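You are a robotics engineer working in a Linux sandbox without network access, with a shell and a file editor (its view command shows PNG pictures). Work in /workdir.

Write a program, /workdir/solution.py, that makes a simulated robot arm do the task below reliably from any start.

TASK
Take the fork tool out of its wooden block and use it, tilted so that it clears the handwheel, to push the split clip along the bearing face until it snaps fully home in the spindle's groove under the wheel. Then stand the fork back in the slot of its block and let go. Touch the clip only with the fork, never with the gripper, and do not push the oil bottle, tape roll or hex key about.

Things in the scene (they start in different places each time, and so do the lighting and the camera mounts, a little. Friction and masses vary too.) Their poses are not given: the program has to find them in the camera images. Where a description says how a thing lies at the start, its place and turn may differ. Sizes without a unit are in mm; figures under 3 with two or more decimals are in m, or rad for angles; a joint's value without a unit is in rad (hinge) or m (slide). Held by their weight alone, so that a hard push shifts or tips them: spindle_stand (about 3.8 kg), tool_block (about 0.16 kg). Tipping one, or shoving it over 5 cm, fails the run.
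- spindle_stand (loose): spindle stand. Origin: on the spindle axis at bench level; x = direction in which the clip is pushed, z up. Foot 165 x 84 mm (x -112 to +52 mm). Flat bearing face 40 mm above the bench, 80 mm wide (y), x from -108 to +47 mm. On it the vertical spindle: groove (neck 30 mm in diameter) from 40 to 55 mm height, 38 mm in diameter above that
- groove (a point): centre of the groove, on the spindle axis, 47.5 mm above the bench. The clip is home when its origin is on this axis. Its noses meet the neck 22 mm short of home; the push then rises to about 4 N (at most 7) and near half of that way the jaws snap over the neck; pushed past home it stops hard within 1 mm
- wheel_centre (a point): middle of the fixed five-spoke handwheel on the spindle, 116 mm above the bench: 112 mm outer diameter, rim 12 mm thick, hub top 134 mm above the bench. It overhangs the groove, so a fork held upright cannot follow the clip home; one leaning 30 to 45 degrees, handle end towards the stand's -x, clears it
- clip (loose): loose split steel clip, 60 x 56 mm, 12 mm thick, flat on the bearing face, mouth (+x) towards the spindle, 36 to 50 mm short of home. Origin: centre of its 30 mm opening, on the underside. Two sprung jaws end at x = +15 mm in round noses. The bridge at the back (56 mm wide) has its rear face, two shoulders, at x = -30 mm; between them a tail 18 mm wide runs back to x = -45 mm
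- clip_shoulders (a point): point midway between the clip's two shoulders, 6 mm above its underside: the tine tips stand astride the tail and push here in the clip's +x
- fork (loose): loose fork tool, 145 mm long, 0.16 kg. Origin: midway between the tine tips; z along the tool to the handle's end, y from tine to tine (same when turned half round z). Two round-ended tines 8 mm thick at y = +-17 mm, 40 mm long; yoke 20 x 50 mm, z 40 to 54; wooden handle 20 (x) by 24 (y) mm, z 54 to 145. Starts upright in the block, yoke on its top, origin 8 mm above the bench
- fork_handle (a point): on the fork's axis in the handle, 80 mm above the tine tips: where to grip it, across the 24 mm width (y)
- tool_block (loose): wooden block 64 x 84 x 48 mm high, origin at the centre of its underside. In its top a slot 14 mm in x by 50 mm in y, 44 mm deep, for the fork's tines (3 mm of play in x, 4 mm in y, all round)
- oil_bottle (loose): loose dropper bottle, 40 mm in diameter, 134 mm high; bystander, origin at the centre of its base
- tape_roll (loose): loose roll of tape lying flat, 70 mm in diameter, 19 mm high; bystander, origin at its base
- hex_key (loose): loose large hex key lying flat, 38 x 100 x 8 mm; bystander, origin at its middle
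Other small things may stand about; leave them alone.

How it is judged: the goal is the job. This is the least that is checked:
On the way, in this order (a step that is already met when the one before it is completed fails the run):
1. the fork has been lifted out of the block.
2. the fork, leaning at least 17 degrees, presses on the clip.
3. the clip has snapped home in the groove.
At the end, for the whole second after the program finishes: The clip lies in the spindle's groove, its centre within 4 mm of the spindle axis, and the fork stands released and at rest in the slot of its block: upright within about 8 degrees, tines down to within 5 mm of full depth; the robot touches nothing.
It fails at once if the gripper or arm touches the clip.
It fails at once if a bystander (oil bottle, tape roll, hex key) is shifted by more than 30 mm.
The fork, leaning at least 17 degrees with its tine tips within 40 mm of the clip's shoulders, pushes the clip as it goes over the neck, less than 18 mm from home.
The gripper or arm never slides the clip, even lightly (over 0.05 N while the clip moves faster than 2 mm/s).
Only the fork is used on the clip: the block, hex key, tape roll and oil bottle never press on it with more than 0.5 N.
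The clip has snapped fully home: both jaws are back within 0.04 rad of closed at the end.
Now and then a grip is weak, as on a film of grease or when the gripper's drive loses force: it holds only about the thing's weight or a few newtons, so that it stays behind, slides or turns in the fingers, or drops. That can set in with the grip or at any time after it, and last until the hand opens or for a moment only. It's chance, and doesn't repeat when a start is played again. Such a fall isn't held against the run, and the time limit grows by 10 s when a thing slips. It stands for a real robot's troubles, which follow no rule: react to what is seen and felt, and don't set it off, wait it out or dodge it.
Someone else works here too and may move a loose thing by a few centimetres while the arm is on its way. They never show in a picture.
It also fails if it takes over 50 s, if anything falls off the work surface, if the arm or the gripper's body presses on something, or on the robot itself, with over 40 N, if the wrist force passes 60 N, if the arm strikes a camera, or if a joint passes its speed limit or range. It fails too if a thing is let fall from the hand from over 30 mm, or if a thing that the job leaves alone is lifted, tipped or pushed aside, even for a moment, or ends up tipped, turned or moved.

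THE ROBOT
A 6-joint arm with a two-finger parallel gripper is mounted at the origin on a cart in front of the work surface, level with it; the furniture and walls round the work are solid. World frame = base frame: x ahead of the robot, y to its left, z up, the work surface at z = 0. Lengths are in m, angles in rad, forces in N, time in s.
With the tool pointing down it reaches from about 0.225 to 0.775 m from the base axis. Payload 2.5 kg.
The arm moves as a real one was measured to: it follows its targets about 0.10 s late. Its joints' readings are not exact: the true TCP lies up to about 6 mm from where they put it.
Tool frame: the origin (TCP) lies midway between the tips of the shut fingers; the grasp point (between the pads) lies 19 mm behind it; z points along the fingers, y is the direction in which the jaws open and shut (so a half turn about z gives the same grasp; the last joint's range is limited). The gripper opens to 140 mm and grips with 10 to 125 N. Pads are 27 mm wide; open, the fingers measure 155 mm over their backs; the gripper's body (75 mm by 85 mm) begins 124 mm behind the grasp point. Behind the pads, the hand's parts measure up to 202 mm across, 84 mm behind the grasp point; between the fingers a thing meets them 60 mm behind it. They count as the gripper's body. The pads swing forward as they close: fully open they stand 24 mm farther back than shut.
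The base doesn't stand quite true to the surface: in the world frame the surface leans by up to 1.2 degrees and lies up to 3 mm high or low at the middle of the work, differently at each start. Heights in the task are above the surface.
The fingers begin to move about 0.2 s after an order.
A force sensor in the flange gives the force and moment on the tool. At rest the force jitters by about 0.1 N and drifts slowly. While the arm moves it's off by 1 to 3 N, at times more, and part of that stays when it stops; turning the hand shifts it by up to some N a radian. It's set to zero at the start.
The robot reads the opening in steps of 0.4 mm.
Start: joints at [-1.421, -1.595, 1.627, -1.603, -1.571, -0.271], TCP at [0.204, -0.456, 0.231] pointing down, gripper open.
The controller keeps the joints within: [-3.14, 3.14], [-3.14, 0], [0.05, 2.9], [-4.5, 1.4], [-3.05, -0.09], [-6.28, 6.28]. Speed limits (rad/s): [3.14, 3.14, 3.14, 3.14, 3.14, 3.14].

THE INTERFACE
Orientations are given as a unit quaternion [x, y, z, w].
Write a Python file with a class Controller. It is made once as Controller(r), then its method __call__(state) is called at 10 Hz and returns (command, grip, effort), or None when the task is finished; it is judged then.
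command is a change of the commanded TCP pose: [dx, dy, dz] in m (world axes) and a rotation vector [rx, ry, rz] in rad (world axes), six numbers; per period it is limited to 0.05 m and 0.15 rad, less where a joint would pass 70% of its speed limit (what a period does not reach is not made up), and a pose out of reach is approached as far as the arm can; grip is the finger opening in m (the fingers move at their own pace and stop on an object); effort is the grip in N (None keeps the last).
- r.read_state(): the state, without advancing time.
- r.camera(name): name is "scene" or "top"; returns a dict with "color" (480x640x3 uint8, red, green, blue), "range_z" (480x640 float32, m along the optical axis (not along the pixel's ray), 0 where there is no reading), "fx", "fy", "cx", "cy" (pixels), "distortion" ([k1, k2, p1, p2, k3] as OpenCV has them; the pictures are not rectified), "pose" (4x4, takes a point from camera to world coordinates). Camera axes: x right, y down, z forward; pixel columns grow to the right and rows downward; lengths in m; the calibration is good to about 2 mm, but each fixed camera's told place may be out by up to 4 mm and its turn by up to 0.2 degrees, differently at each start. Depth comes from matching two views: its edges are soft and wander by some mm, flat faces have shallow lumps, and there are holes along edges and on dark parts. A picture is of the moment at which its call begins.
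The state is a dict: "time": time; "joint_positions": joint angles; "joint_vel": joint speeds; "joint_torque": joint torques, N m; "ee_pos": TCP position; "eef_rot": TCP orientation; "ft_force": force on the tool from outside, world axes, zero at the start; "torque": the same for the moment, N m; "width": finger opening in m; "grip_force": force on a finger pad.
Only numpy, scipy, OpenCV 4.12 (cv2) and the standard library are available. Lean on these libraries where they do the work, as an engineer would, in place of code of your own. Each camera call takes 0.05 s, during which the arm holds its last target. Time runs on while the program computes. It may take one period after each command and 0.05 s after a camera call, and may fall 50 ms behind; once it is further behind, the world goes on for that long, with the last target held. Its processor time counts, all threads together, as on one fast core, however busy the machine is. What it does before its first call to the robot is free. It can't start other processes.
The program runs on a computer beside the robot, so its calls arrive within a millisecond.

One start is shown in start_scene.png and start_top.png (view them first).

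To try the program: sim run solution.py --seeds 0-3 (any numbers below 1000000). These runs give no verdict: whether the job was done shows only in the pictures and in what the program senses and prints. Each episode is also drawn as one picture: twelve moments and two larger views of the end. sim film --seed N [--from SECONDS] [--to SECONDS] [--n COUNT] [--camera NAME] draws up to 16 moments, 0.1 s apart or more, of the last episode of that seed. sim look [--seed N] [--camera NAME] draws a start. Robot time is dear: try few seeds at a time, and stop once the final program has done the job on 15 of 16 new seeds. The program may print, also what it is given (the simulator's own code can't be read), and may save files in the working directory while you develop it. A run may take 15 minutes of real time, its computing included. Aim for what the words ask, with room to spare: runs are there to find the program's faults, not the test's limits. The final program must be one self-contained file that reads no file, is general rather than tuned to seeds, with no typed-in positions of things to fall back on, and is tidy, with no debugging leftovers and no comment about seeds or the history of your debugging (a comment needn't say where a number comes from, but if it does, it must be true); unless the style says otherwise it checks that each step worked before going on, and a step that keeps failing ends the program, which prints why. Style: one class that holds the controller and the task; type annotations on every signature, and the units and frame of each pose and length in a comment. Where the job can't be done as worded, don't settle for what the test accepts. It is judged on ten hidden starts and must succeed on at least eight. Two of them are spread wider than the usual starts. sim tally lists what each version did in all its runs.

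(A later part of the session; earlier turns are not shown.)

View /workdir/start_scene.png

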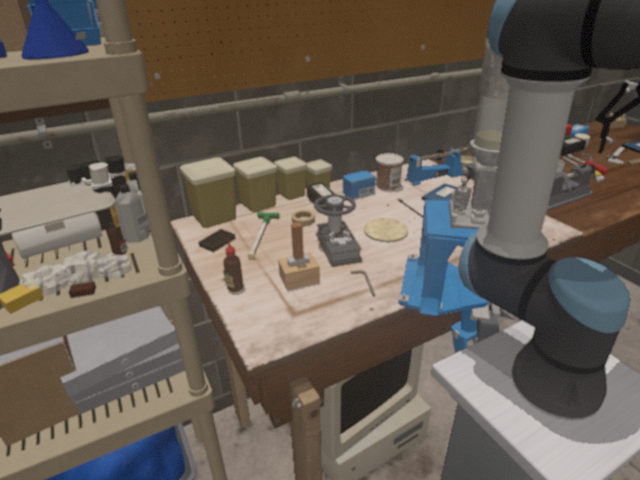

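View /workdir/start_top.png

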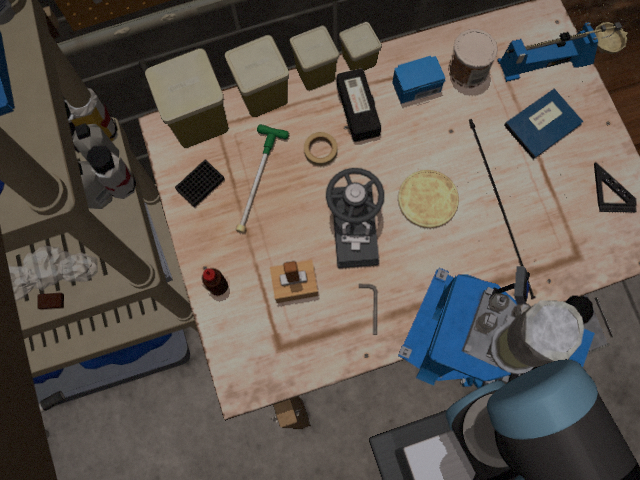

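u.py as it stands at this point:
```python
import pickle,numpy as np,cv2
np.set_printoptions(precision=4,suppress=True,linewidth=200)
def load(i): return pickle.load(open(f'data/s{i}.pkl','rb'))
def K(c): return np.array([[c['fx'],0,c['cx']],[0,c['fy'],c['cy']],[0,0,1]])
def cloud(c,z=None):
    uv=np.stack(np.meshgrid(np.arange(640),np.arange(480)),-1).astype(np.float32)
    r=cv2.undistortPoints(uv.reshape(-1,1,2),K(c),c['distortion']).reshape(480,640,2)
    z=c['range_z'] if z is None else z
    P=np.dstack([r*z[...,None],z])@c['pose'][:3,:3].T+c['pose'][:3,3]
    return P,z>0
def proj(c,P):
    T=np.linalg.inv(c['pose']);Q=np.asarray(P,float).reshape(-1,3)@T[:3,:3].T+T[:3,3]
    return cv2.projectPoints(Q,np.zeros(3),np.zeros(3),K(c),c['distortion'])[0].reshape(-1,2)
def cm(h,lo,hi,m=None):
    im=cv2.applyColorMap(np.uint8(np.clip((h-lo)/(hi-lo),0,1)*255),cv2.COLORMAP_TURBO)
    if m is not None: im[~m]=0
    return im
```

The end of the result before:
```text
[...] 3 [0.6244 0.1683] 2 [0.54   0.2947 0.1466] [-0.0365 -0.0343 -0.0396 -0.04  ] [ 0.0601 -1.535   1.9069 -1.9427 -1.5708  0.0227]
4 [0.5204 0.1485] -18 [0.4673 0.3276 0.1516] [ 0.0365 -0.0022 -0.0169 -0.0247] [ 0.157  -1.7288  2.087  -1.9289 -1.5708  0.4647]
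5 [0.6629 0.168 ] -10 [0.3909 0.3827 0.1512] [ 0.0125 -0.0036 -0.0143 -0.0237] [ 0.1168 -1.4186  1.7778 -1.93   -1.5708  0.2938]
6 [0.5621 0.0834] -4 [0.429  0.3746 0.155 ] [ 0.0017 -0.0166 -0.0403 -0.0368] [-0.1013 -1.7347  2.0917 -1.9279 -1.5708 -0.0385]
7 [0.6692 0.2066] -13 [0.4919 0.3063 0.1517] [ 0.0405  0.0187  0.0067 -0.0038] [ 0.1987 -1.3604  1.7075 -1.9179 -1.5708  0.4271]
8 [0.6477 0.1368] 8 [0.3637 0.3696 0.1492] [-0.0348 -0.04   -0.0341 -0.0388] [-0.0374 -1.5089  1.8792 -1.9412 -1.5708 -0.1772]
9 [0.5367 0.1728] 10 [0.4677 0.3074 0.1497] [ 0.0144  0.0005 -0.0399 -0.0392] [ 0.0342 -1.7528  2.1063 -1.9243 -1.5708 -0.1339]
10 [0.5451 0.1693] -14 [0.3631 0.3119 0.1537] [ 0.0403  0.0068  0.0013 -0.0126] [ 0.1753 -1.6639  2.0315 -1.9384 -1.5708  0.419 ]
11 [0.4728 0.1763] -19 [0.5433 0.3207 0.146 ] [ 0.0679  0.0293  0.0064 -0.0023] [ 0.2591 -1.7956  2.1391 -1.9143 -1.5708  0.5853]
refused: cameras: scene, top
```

```bash
cd /workdir; cat > solution.py <<'E'
"""Take the fork from its block, push the split clip home with it and stand it back.

Lengths are in m, angles in rad, forces in N and times in s. A pose is a 4x4 matrix that takes
points from a thing's own frame (as the task defines it) to the world, unless a comment says
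otherwise. The bench frame is the world frame tilted and raised onto the measured work surface.
"""
from itertools import product
from types import SimpleNamespace as Record
from typing import Any, Callable, Generator, Optional, Sequence

import cv2
import numpy as np
from numpy.typing import ArrayLike
from scipy.interpolate import BPoly, make_interp_spline
from scipy.optimize import differential_evolution
from scipy.spatial import cKDTree
from scipy.spatial.transform import Rotation

Array = np.ndarray
Command = tuple[Array, float, float]  # TCP step (m and rad, world axes), opening (m), grip (N)
Steps = Generator[Command, None, Any]

#CONST


class Controller:
    """Perception, motion planning and the task, which runs as a generator of commands."""

    def __init__(self, r: Any) -> None:
        self.robot = r
        self.rng = np.random.default_rng(0)
        self.models = self.build_models()
        self.rays: dict[str, Array] = {}  # per camera: pixel rays at unit depth, camera frame
        self.mounts: dict[str, Array] = {}  # per camera: its pose
        self.views: list[Record] = []  # latest picture of each camera
        self.bench = np.eye(4)  # pose of the bench frame
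        self.poses: dict[str, Array] = {}  # poses of stand, clip, block and fork as last seen
#INIT

    # ---------------------------------------------------------------- geometry

    @staticmethod
    def pose(shift: ArrayLike = (0, 0, 0), turn: ArrayLike = (0, 0, 0)) -> Array:
        """Pose(s) from a position (m) and a rotation vector (rad), both in the parent frame."""
        shift, turn = np.broadcast_arrays(shift, turn)
        result = np.zeros(shift.shape[:-1] + (4, 4))
        result[..., :3, :3] = Rotation.from_rotvec(np.array(turn, float)).as_matrix()
        result[..., :3, 3] = shift
        result[..., 3, 3] = 1
        return result

    @staticmethod
    def apply(pose: Array, points: ArrayLike) -> Array:
        """Points (m) given in the frame of the pose(s), expressed in the parent frame."""
        return np.atleast_2d(points) @ pose[..., :3, :3].swapaxes(-1, -2) + pose[..., None, :3, 3]

    @staticmethod
    def difference(start: Array, goal: Array) -> Array:
        """Shift (m) and rotation vector (rad) from one pose to another, world axes."""
        turn = Rotation.from_matrix(goal[..., :3, :3] @ start[..., :3, :3].swapaxes(-1, -2))
        return np.concatenate([goal[..., :3, 3] - start[..., :3, 3], turn.as_rotvec()], axis=-1)

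    # ---------------------------------------------------------------- shapes of the things

    @staticmethod
    def sample_shape(boxes: ArrayLike, rods: Sequence[tuple], spacing: float) -> Record:
        """Sample the outlines and faces of boxes (low, high) and rods (start, end, radius).

        The arguments are in mm and the result is in m, all in the thing's frame.
        """
        boxes = np.array(boxes, float)
        lines = [(a, b, side * radius) for a, b, radius in rods for side in (-1, 1)]
        faces = []
        for low, high in boxes:
            corners = [np.array(c) for c in product(*zip(low, high))]
            lines += [(a, b, 0) for a, b in product(corners, corners)
                      if (a != b).sum() == 1 and a.sum() < b.sum()]
            ticks = [np.linspace(a, b, max(3, round((b - a) / spacing / 1.5) + 1))[1:-1]
                     for a, b in zip(low, high)]
            for axis in range(3):
                faces += product(*ticks[:axis], (low[axis], high[axis]), *ticks[axis + 1:])
        edges = []
        for a, b, radius in lines:
            span = np.subtract(b, a)
            length = np.linalg.norm(span)
            count = max(1, round(length / spacing))
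            edges += [[*(a + span * (i + 0.5) / count), *(span / length), radius]
                      for i in range(count)]
        edges = np.array(edges)
        return Record(boxes=boxes / 1000, faces=np.array(faces) / 1000, edges=edges[:, :3] / 1000,
                      tangents=edges[:, 3:6], radii=edges[:, 6:] / 1000)

    def build_models(self) -> dict[str, Record]:
        """Shapes to fit to the pictures; figures in mm, each in its thing's frame."""
        rim = [(50 * np.cos(a), 50 * np.sin(a), 116) for a in np.linspace(0, 2 * np.pi, 41)]
        wheel = [(a, b, 6) for a, b in zip(rim, rim[1:])]
        tines = [((0, y, 4), (0, y, 40), 4) for y in (-17, 17)]
        tips = [((0, y - 2, 0), (0, y + 2, 0), 0) for y in (-17, 17)]
        return {
            "stand": self.sample_shape([[(-108, -40, 10), (47, 40, 40)],
                                        [(-112, -42, 0), (52, 42, 10)]], wheel, 8),
            "clip": self.sample_shape([[(-30, -28, 0), (-18, 28, 12)],
                                       [(-45, -9, 0), (-28, 9, 12)]], [], 2.5),
            "block": self.sample_shape([[(-32, -42, 0), (32, 42, 48)]], [], 5),
            "fork": self.sample_shape([[(-10, -25, 40), (10, 25, 54)],
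                                       [(-10, -12, 54), (10, 12, 145)]], tines + tips, 4),
        }

    # ---------------------------------------------------------------- perception

    def take_view(self, name: str) -> Record:
        """One picture: depth (m), colour gradient tensor and points (m, camera frame)."""
        shot = self.robot.camera(name)
        focal, centre = np.array([shot["fx"], shot["fy"]]), np.array([shot["cx"], shot["cy"]])
        depth = cv2.medianBlur(shot["range_z"], 3)
        if name not in self.rays:
            pixels = np.dstack(np.meshgrid(*(np.arange(0, n, 2) for n in depth.shape[::-1])))
            ideal = cv2.undistortPoints(((pixels - centre) / focal).reshape(-1, 1, 2), np.eye(3),
                                        np.asarray(shot["distortion"]))
            self.rays[name] = np.dstack([ideal.reshape(pixels.shape), np.ones(pixels.shape[:2])])
            self.mounts[name] = np.array(shot["pose"])
        jump = cv2.morphologyEx(depth, cv2.MORPH_GRADIENT, np.ones((3, 3)))
        sound = ((depth > 0) & (jump < 0.025))[::2, ::2]
        tone = np.sqrt(shot["color"].astype(np.float32) / np.float32(shot["color"][::8].mean()))
        gx, gy = (cv2.Scharr(tone, -1, *order, scale=1 / 32) for order in ((1, 0), (0, 1)))
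        tensor = cv2.merge([cv2.transform(g, np.ones((1, 3))) for g in (gx * gx, gx * gy, gy * gy)])
        return Record(name=name, focal=focal, centre=centre, distortion=shot["distortion"],
                      depth=depth, tensor=tensor,
                      points=self.rays[name][sound] * depth[::2, ::2][sound, None])

    def cloud(self, views: Sequence[Record]) -> Array:
        """The measured points of the views (m, world)."""
        return np.vstack([self.apply(self.mounts[view.name], view.points) for view in views])

    def project(self, view: Record, points: Array) -> tuple[Array, Array]:
        """Pixels and depths (m) of points (m, world), without cv2.projectPoints' slow Jacobian."""
        local = self.apply(np.linalg.inv(self.mounts[view.name]), points).astype(np.float32)
        depth = np.maximum(local[..., 2], 0.01)
        x, y = local[..., 0] / depth, local[..., 1] / depth
        k1, k2, p1, p2, k3 = map(float, view.distortion)
        r2 = np.minimum(x * x + y * y, 1.5)
        gain = 1 + r2 * (k1 + r2 * (k2 + r2 * k3)) + 2 * (p1 * y + p2 * x)
        pixels = np.stack([x * gain + p2 * r2, y * gain + p1 * r2], -1) * view.focal + view.centre
        return pixels.astype(np.float32), depth

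    @staticmethod
    def depth_at(view: Record, pixels: Array) -> Array:
        """Measured depth (m) at the pixels; NaN where there is none."""
        index = np.rint(pixels).astype(int)
        inside = np.clip(index, 0, np.array(view.depth.shape[::-1]) - 1)
        depth = view.depth[inside[..., 1], inside[..., 0]]
        return np.where((depth > 0) & (index == inside).all(-1), depth, np.nan)

    def visible_part(self, model: Record, pose: Array, view: Record) -> Record:
        """The samples of a model (m, its own frame) that a view would show at that pose."""
        eye = (np.linalg.inv(pose) @ self.mounts[view.name])[:3, 3]

        def unhidden(points: Array) -> Array:
            hits = (model.boxes[:, :, None] - points) / (eye - points)
            enter, leave = hits.min(1).max(-1), hits.max(1).min(-1)
            pixels, depth = self.project(view, self.apply(pose, points))
            covered = self.depth_at(view, pixels) < depth - 0.035
            return ~(leave > np.maximum(enter, 0) + 1e-4).any(0) & ~covered

        outward = np.cross(model.tangents, eye - model.edges)
        edges = model.edges + model.radii * outward / np.linalg.norm(outward, axis=1)[:, None]
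        shown = unhidden(edges)
        edges, tangents = edges[shown], model.tangents[shown]
        along = (self.project(view, self.apply(pose, edges + 0.002 * tangents))[0]
                 - self.project(view, self.apply(pose, edges))[0])
        length = np.linalg.norm(along, axis=1) + 1e-6
        nx, ny = along[:, 1] / length, -along[:, 0] / length
        return Record(view=view, edges=edges, faces=model.faces[unhidden(model.faces)],
                      across=np.stack([nx * nx, 2 * nx * ny, ny * ny], -1), weights=length)

    def agreement(self, parts: Sequence[Record], poses: Array) -> tuple[Array, Array]:
        """For each pose, how well (0 to 1) outlines meet colour edges and faces meet the depth."""
        outline, surface = np.zeros((2, len(poses)))
        for part in parts:
            if len(part.edges):
                pixels, _ = self.project(part.view, self.apply(poses, part.edges))
                tensor = cv2.remap(part.view.tensor, pixels, None, cv2.INTER_CUBIC)
                contrast = np.sqrt(np.maximum(np.einsum("pnk,nk->pn", tensor, part.across), 0))
                outline += (contrast / (contrast + EDGE_CONTRAST)) @ part.weights
            pixels, depth = self.project(part.view, self.apply(poses, part.faces))
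            error = (self.depth_at(part.view, pixels) - depth) / DEPTH_TOLERANCE
            surface += np.nan_to_num(1 / (1 + error ** 2), nan=0.3).sum(1)
        return (outline / max(sum(part.weights.sum() for part in parts), 20),
                surface / max(sum(len(part.faces) for part in parts), 10))

    def fit(self, name: str, place: Callable[[Array], Array], ranges: Sequence[float],
            views: Sequence[Record]) -> Record:
        """Fit a model; `place` makes poses from rows of parameters within +-ranges (m, rad)."""
        ranges = np.array(ranges)
        guess = place(np.zeros((1, len(ranges))))[0]
        parts = [self.visible_part(self.models[name], guess, view) for view in views]

        def cost(scaled: Array) -> Array:
            outline, surface = self.agreement(parts, place(scaled.T * ranges))
            return 0.005 * (scaled ** 2).sum(0) - outline - DEPTH_WEIGHT * surface

        best = differential_evolution(
            cost, [(-1, 1)] * len(ranges), x0=np.zeros(len(ranges)), popsize=12, maxiter=22, tol=0,
            mutation=(0.4, 0.9), recombination=0.9, polish=False, vectorized=True,
            updating="deferred", rng=self.rng)
        poses = place(best.x[None] * ranges)
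        outline, surface = self.agreement(parts, poses)
        return Record(pose=poses[0], outline=outline[0], surface=surface[0], score=-best.fun)

    def fit_flat(self, name: str, guess: Array, ranges: Sequence[float],
                 views: Sequence[Record]) -> Record:
        """Fit a thing on a level face, within +-(x m, y m, yaw rad) in the guessed pose's frame."""
        return self.fit(name, lambda p: guess @ self.pose(p * (1, 1, 0), p * (0, 0, 1)),
                        ranges, views)

    def fit_bench(self, view: Record) -> Array:
        """Pose of the bench frame according to one view."""
        points = self.cloud([view])
        reach = np.hypot(points[:, 0], points[:, 1])
        points = points[(points[:, 0] > REACH[0]) & (reach < REACH[1])]
        design, plane = np.c_[points[:, :2], np.ones(len(points))], np.zeros(3)
        for band in (0.025, 0.012, 0.006, 0.004, 0.004):
            level = abs(design @ plane - points[:, 2]) < band
            plane = np.linalg.lstsq(design[level], points[level, 2], rcond=None)[0]
        return self.pose((0, 0, plane[2]), (plane[1], -plane[0], 0))

    def search(self, tops: Sequence[tuple], points: Array, centre: ArrayLike, span: float) -> Array:
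        """Rough pose of a thing with the given level tops, by template matching.

        It is sought among the points within +-span (m) of the centre (both m, world).
        """
        cell, half, size = 0.005, 26, round(2 * span / 0.005)  # m, cells, cells
        corner = np.asarray(centre)[:2] - span
        points = self.apply(np.linalg.inv(self.bench), points)

        def occupied(height: float) -> Array:
            layer = points[abs(points[:, 2] - height) < 0.009, :2] - corner
            return np.float32(np.histogram2d(*layer.T, size, [(0, size * cell)] * 2)[0] > 0)

        bare, layers = occupied(0), [occupied(top[0]) for top in tops]
        grid = np.mgrid[-half:half + 1, -half:half + 1] * cell
        yaws = np.radians(np.arange(-180, 180, 10))
        scores = np.zeros((len(yaws), size, size))
        for score, yaw in zip(scores, yaws):
            local = (grid[0] + 1j * grid[1]) * np.exp(-1j * yaw)
            for layer, (_, middle, half_x, half_y, radius) in zip(layers, tops):
                outside = np.hypot(np.maximum(abs(local.real - middle) - half_x, 0),
                                   np.maximum(abs(local.imag) - half_y, 0)) - radius
                inner = np.float32(outside <= 0)
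                score += cv2.filter2D(layer, -1, 2 * inner - (outside < 0.02), borderType=0)
                score -= cv2.filter2D(bare, -1, 0.5 * inner, borderType=0)
        turn, *index = np.unravel_index(scores.argmax(), scores.shape)
        return self.bench @ self.pose((*(corner + (np.array(index) + 0.5) * cell), 0),
                                      (0, 0, yaws[turn]))

    def near(self, name: str, pose: Array, points: Array, margin: float) -> Array:
        """Which points (m, world) lie within the margin (m) of a thing's boxes at that pose."""
        local = self.apply(np.linalg.inv(pose), points)
        return np.any([((local > low - margin) & (local < high + margin)).all(1)
                       for low, high in self.models[name].boxes], axis=0)

    def find_things(self) -> None:
        """Find the bench, stand and block, and correct the two cameras to agree on them."""
        self.views = [self.take_view(name) for name in CAMERAS]
        benches = [self.fit_bench(view) for view in self.views]
        self.bench = benches[0]
        for name, bench in zip(CAMERAS, benches):
            self.mounts[name] = self.bench @ np.linalg.inv(bench) @ self.mounts[name]
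        points = self.cloud(self.views)
        points = points[np.hypot(points[:, 0], points[:, 1]) < REACH[1] + 0.08]
        ahead = (REACH[1] - 0.1, 0)
        stand = self.search(TOPS["stand"], points, ahead, 0.64)
        block = self.search(TOPS["block"] + TOPS["fork"],
                            points[~self.near("stand", stand, points, 0.015)], ahead, 0.64)
        seen = np.array([[self.fit_flat(name, rough, (0.015, 0.015, 0.2), [view]).pose
                          for name, rough in (("stand", stand), ("block", block))]
                         for view in self.views])
        errors = (seen[..., :3, 3] - seen[..., :3, 3].mean(0)).mean(1)
        self.dbg = seen  #DBG
        for name, error in zip(CAMERAS, errors):
            self.mounts[name] = self.pose(-error) @ self.mounts[name]
        for name, pose in zip(("stand", "block"), self.pose(-errors[0]) @ seen[0]):
            self.poses[name] = self.fit_flat(name, pose, (0.004, 0.004, 0.05), self.views).pose
#REST
E
cp solution.py part1.txt
cat > const.txt <<'E'
CAMERAS = ("top", "scene")
EDGE_CONTRAST = 0.08  # gradient of the square-rooted, normalised colour that counts as half an edge
DEPTH_TOLERANCE = 0.006  # m along the optical axis
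DEPTH_WEIGHT = 0.4  # of depth against colour edges in a fit
REACH = (0.225, 0.775)  # m from the base axis
# Level tops as rounded rectangles: height above the bench, then in the thing's frame the middle's
# x, half sizes in x and y and the radius added all round (m).
TOPS = {
    "stand": [(0.043, -0.030, 0.078, 0.040, 0), (0.122, 0, 0, 0, 0.056)],
    "block": [(0.048, 0, 0.032, 0.042, 0)],
    "fork": [(0.148, 0, 0, 0, 0.018)],
}
E
python3 - <<'E'
s=open('part1.txt').read().replace('#CONST\n',open('const.txt').read());open('solution.py','w').write(s)
E
cat >> u.py <<'E'
class Fake:
    def __init__(s,d,k=0): s.d=d;s.k=k
    def camera(s,n): return s.d[n][s.k]
    def read_state(s): return s.d['st']
def overlay(C,d,items,centre,half=45,sc=5,k=0):
    out=[]
    for v in C.views:
        c=C.project(v,np.array([centre]))[0][0].round().astype(int)-half
        im=cv2.copyMakeBorder(d[v.name][k]['color'][:,:,::-1].copy(),200,200,200,200,0)[c[1]+200:c[1]+200+2*half,c[0]+200:c[0]+200+2*half]
        im=cv2.resize(im,None,fx=sc,fy=sc,interpolation=cv2.INTER_CUBIC)
        for (n,p),col in zip(items,[(0,255,0),(0,0,255),(255,255,0),(255,0,255)]):
            e=C.visible_part(C.models[n],p,v).edges
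            if len(e):
              for q in C.project(v,C.apply(p,e))[0]: cv2.circle(im,tuple(int(x) for x in (q-c+.5)*sc),1,col,-1)
        out.append(im)
    return np.hstack(out)
E
cat > t1.py <<'E'
from u import *
import time
from solution import *
cv2.setNumThreads(1)
rows=[]
for s in range(12):
    d=load(s);C=Controller(Fake(d));t=time.process_time();C.find_things();t=time.process_time()-t
    S,B=C.poses['stand'],C.poses['block']
    f=lambda a,b:(C.difference(np.eye(4),np.linalg.inv(a)@b)[[0,1,5]]*[1e3,1e3,57.3]).round(1)
    cl=[C.fit_flat('clip',S@C.pose((-.043,0,.04)),(.012,.008,.2),v) for v in (C.views,C.views[:1],C.views[1:])]
    fo=[C.fit_flat('fork',B@C.pose((0,0,.008)),(.005,.005,.15),v) for v in (C.views,C.views[:1],C.views[1:])]
    print(s,round(t,2),'S',f(np.eye(4),S),'B',f(np.eye(4),B),'camdiff',*[(C.difference(*C.dbg[:,i])[[0,1,5]]*[1e3,1e3,57.3]).round(1) for i in(0,1)])
    print('    clip',*[f(S,c.pose) for c in cl],np.round([cl[0].outline,cl[0].surface],2),'fork',*[f(B,c.pose) for c in fo],np.round([fo[0].outline,fo[0].surface],2))
    rows.append(np.hstack([overlay(C,d,[('stand',S),('clip',cl[0].pose)],C.apply(S,(-.04,0,.06))[0],48),overlay(C,d,[('block',B),('fork',fo[0].pose)],C.apply(B,(0,0,.07))[0],48)]))
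for i in range(3): cv2.imwrite(f'pics/o{i}.png',np.vstack(rows[4*i:4*i+4]))
E
OMP_NUM_THREADS=1 OPENBLAS_NUM_THREADS=1 python3 t1.py
```

View /workdir/pics/o1.png

```text
0 1.96 S [550.2 212.3 -20.8] B [810.   11.8 -95. ] camdiff [-7.8 -0.4 -0.2] [-5.5 -8.5 -2. ]
    clip [-37.9   2.5   3.9] [-37.8   1.9   4.5] [-39.7   1.6  -1.5] [0.55 0.84] fork [-0.8  2.7  8.4] [0.3 4.2 6.6] [ 4.7  3.5 -6.2] [0.39 0.03]
1 1.94 S [461.9 253.9  12.5] B [ 491.4  395.6 -178.9] camdiff [-2.5 -0.8 -2.2] [-2.  -1.4  0. ]
    clip [-45.1  -1.9  -1.9] [-45.3  -2.1  -1.8] [-43.9  -0.1   0.9] [0.59 0.86] fork [-0.9 -1.3 -6. ] [-0.3 -1.2 -0.5] [-3.7 -0.4 -6.9] [0.57 0.63]
2 1.99 S [520.3 207.3 -17.2] B [811.4  14.7 -95.8] camdiff [-5.1  5.3 -0.3] [-2.2  0.2 -2.5]
    clip [-39.2   2.1  -5.6] [-39.3   1.1  -5.8] [-42.1   3.6  -3.8] [0.6  0.78] fork [-1.5  3.7  0.5] [-1.1  5.   0.3] [ 2.6  5.  -8.6] [0.39 0.02]
3 1.91 S [631.  170.5   0.1] B [814.   13.1 -93.7] camdiff [ 2.4  1.6 -1.2] [ 0.8 12.3  7.5]
    clip [-46.9  -1.6  -4.1] [-46.7  -1.8  -4.9] [-41.8  -4.6  -3.4] [0.56 0.82] fork [-1.   2.6  6.3] [-0.3  3.1  0.5] [-1.3  3.1  8.6] [0.41 0.03]
4 1.93 S [523.1 148.6 -17.4] B [467.5 329.2 179.1] camdiff [3.5 0.5 0.6] [ 2.9  2.6 -1.6]
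    clip [-39.4  -1.5  -3.6] [-39.6  -1.5  -4.7] [-41.2  -6.4 -10.5] [0.55 0.83] fork [-1.7  0.3 -3.3] [-2.4 -1.   0.4] [-0.1  0.1 -7.4] [0.6  0.62]
5 1.95 S [668.3 169.7 -10.9] B [395.3 385.5 -11.9] camdiff [3.4 3.3 0.2] [2.9 0.2 1.2]
    clip [-48.1  -3.4  -9. ] [-47.3  -2.1  -5.6] [-42.5  -2.   -7.5] [0.59 0.82] fork [-0.7 -0.  -1.5] [-0.8 -0.4  1.8] [-0.2  0.2 -1.3] [0.65 0.67]
6 2.06 S [567.3  84.4  -7.3] B [815.8  12.9 -95.4] camdiff [ 6.2  2.  -0.1] [11.3 -3.6  0.3]
    clip [-34.1  -1.9  -2.6] [-34.1  -2.2  -2.4] [-38.   -1.1  -2.6] [0.56 0.68] fork [2.7 4.7 4.6] [2.5 4.8 4.9] [-4.7  3.4  8.6] [0.34 0.03]
7 2.01 S [670.9 206.6 -12.4] B [490.7 310.5 -10.1] camdiff [-7.3  0.4  0.4] [-5.7  0.6 -0.1]
    clip [-43.8   3.4   6.1] [-43.6   2.6   5.4] [-46.8   4.8   5.8] [0.57 0.83] fork [ 1.  -0.1 -2.4] [-0.8 -0.3  1.3] [ 0.4 -0.  -4.6] [0.63 0.57]
8 1.93 S [652.5 139.9   7.6] B [810.2  14.8 -97.2] camdiff [ 3.9  4.6 -0.7] [ 6.1 11.5 11.6]
    clip [-36.8  -2.7  -3.2] [-36.7  -1.2  -3.1] [-32.8  -7.4  -2.1] [0.57 0.8 ] fork [-3.8  4.1  8.6] [-4.1  4.5  7.8] [ 1.1 -3.1  8.6] [0.37 0.03]
9 1.91 S [540.6 170.7   6.6] B [815.   13.9 -95.7] camdiff [-5.8  3.  -1.5] [14.3 -2.3  1.4]
    clip [-38.    0.8   5.6] [-37.2   2.    4.8] [-48.4   6.3   2.6] [0.59 0.68] fork [1.4 4.1 2.5] [1.1 4.2 3.6] [ 2.6  1.6 -0.2] [0.38 0.02]
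10 1.91 S [547.6 167.  -15.4] B [363.4 316.5  -7.4] camdiff [-0.1 -1.6 -0.6] [-0.1  0.4  0.3]
    clip [-42.   -2.8   5.4] [-41.9  -3.    5.2] [-43.8  -6.4  -1. ] [0.54 0.89] fork [ 0. -0. -3.] [ 0.  -1.5 -2.3] [ 1.  -0.  -7.9] [0.55 0.69]
11 1.93 S [473.8 174.7 -19.1] B [ 548.6  318.6 -179.5] camdiff [5.7 0.9 0.7] [5.  1.3 2.6]
    clip [-47.3   1.6  -7. ] [-46.3   3.7  -4.4] [-48.3   2.2  -6.1] [0.64 0.82] fork [-0.9 -0.4 -0.5] [-1.3  0.2  0.2] [-0.  -0.1 -4.5] [0.58 0.71]
```

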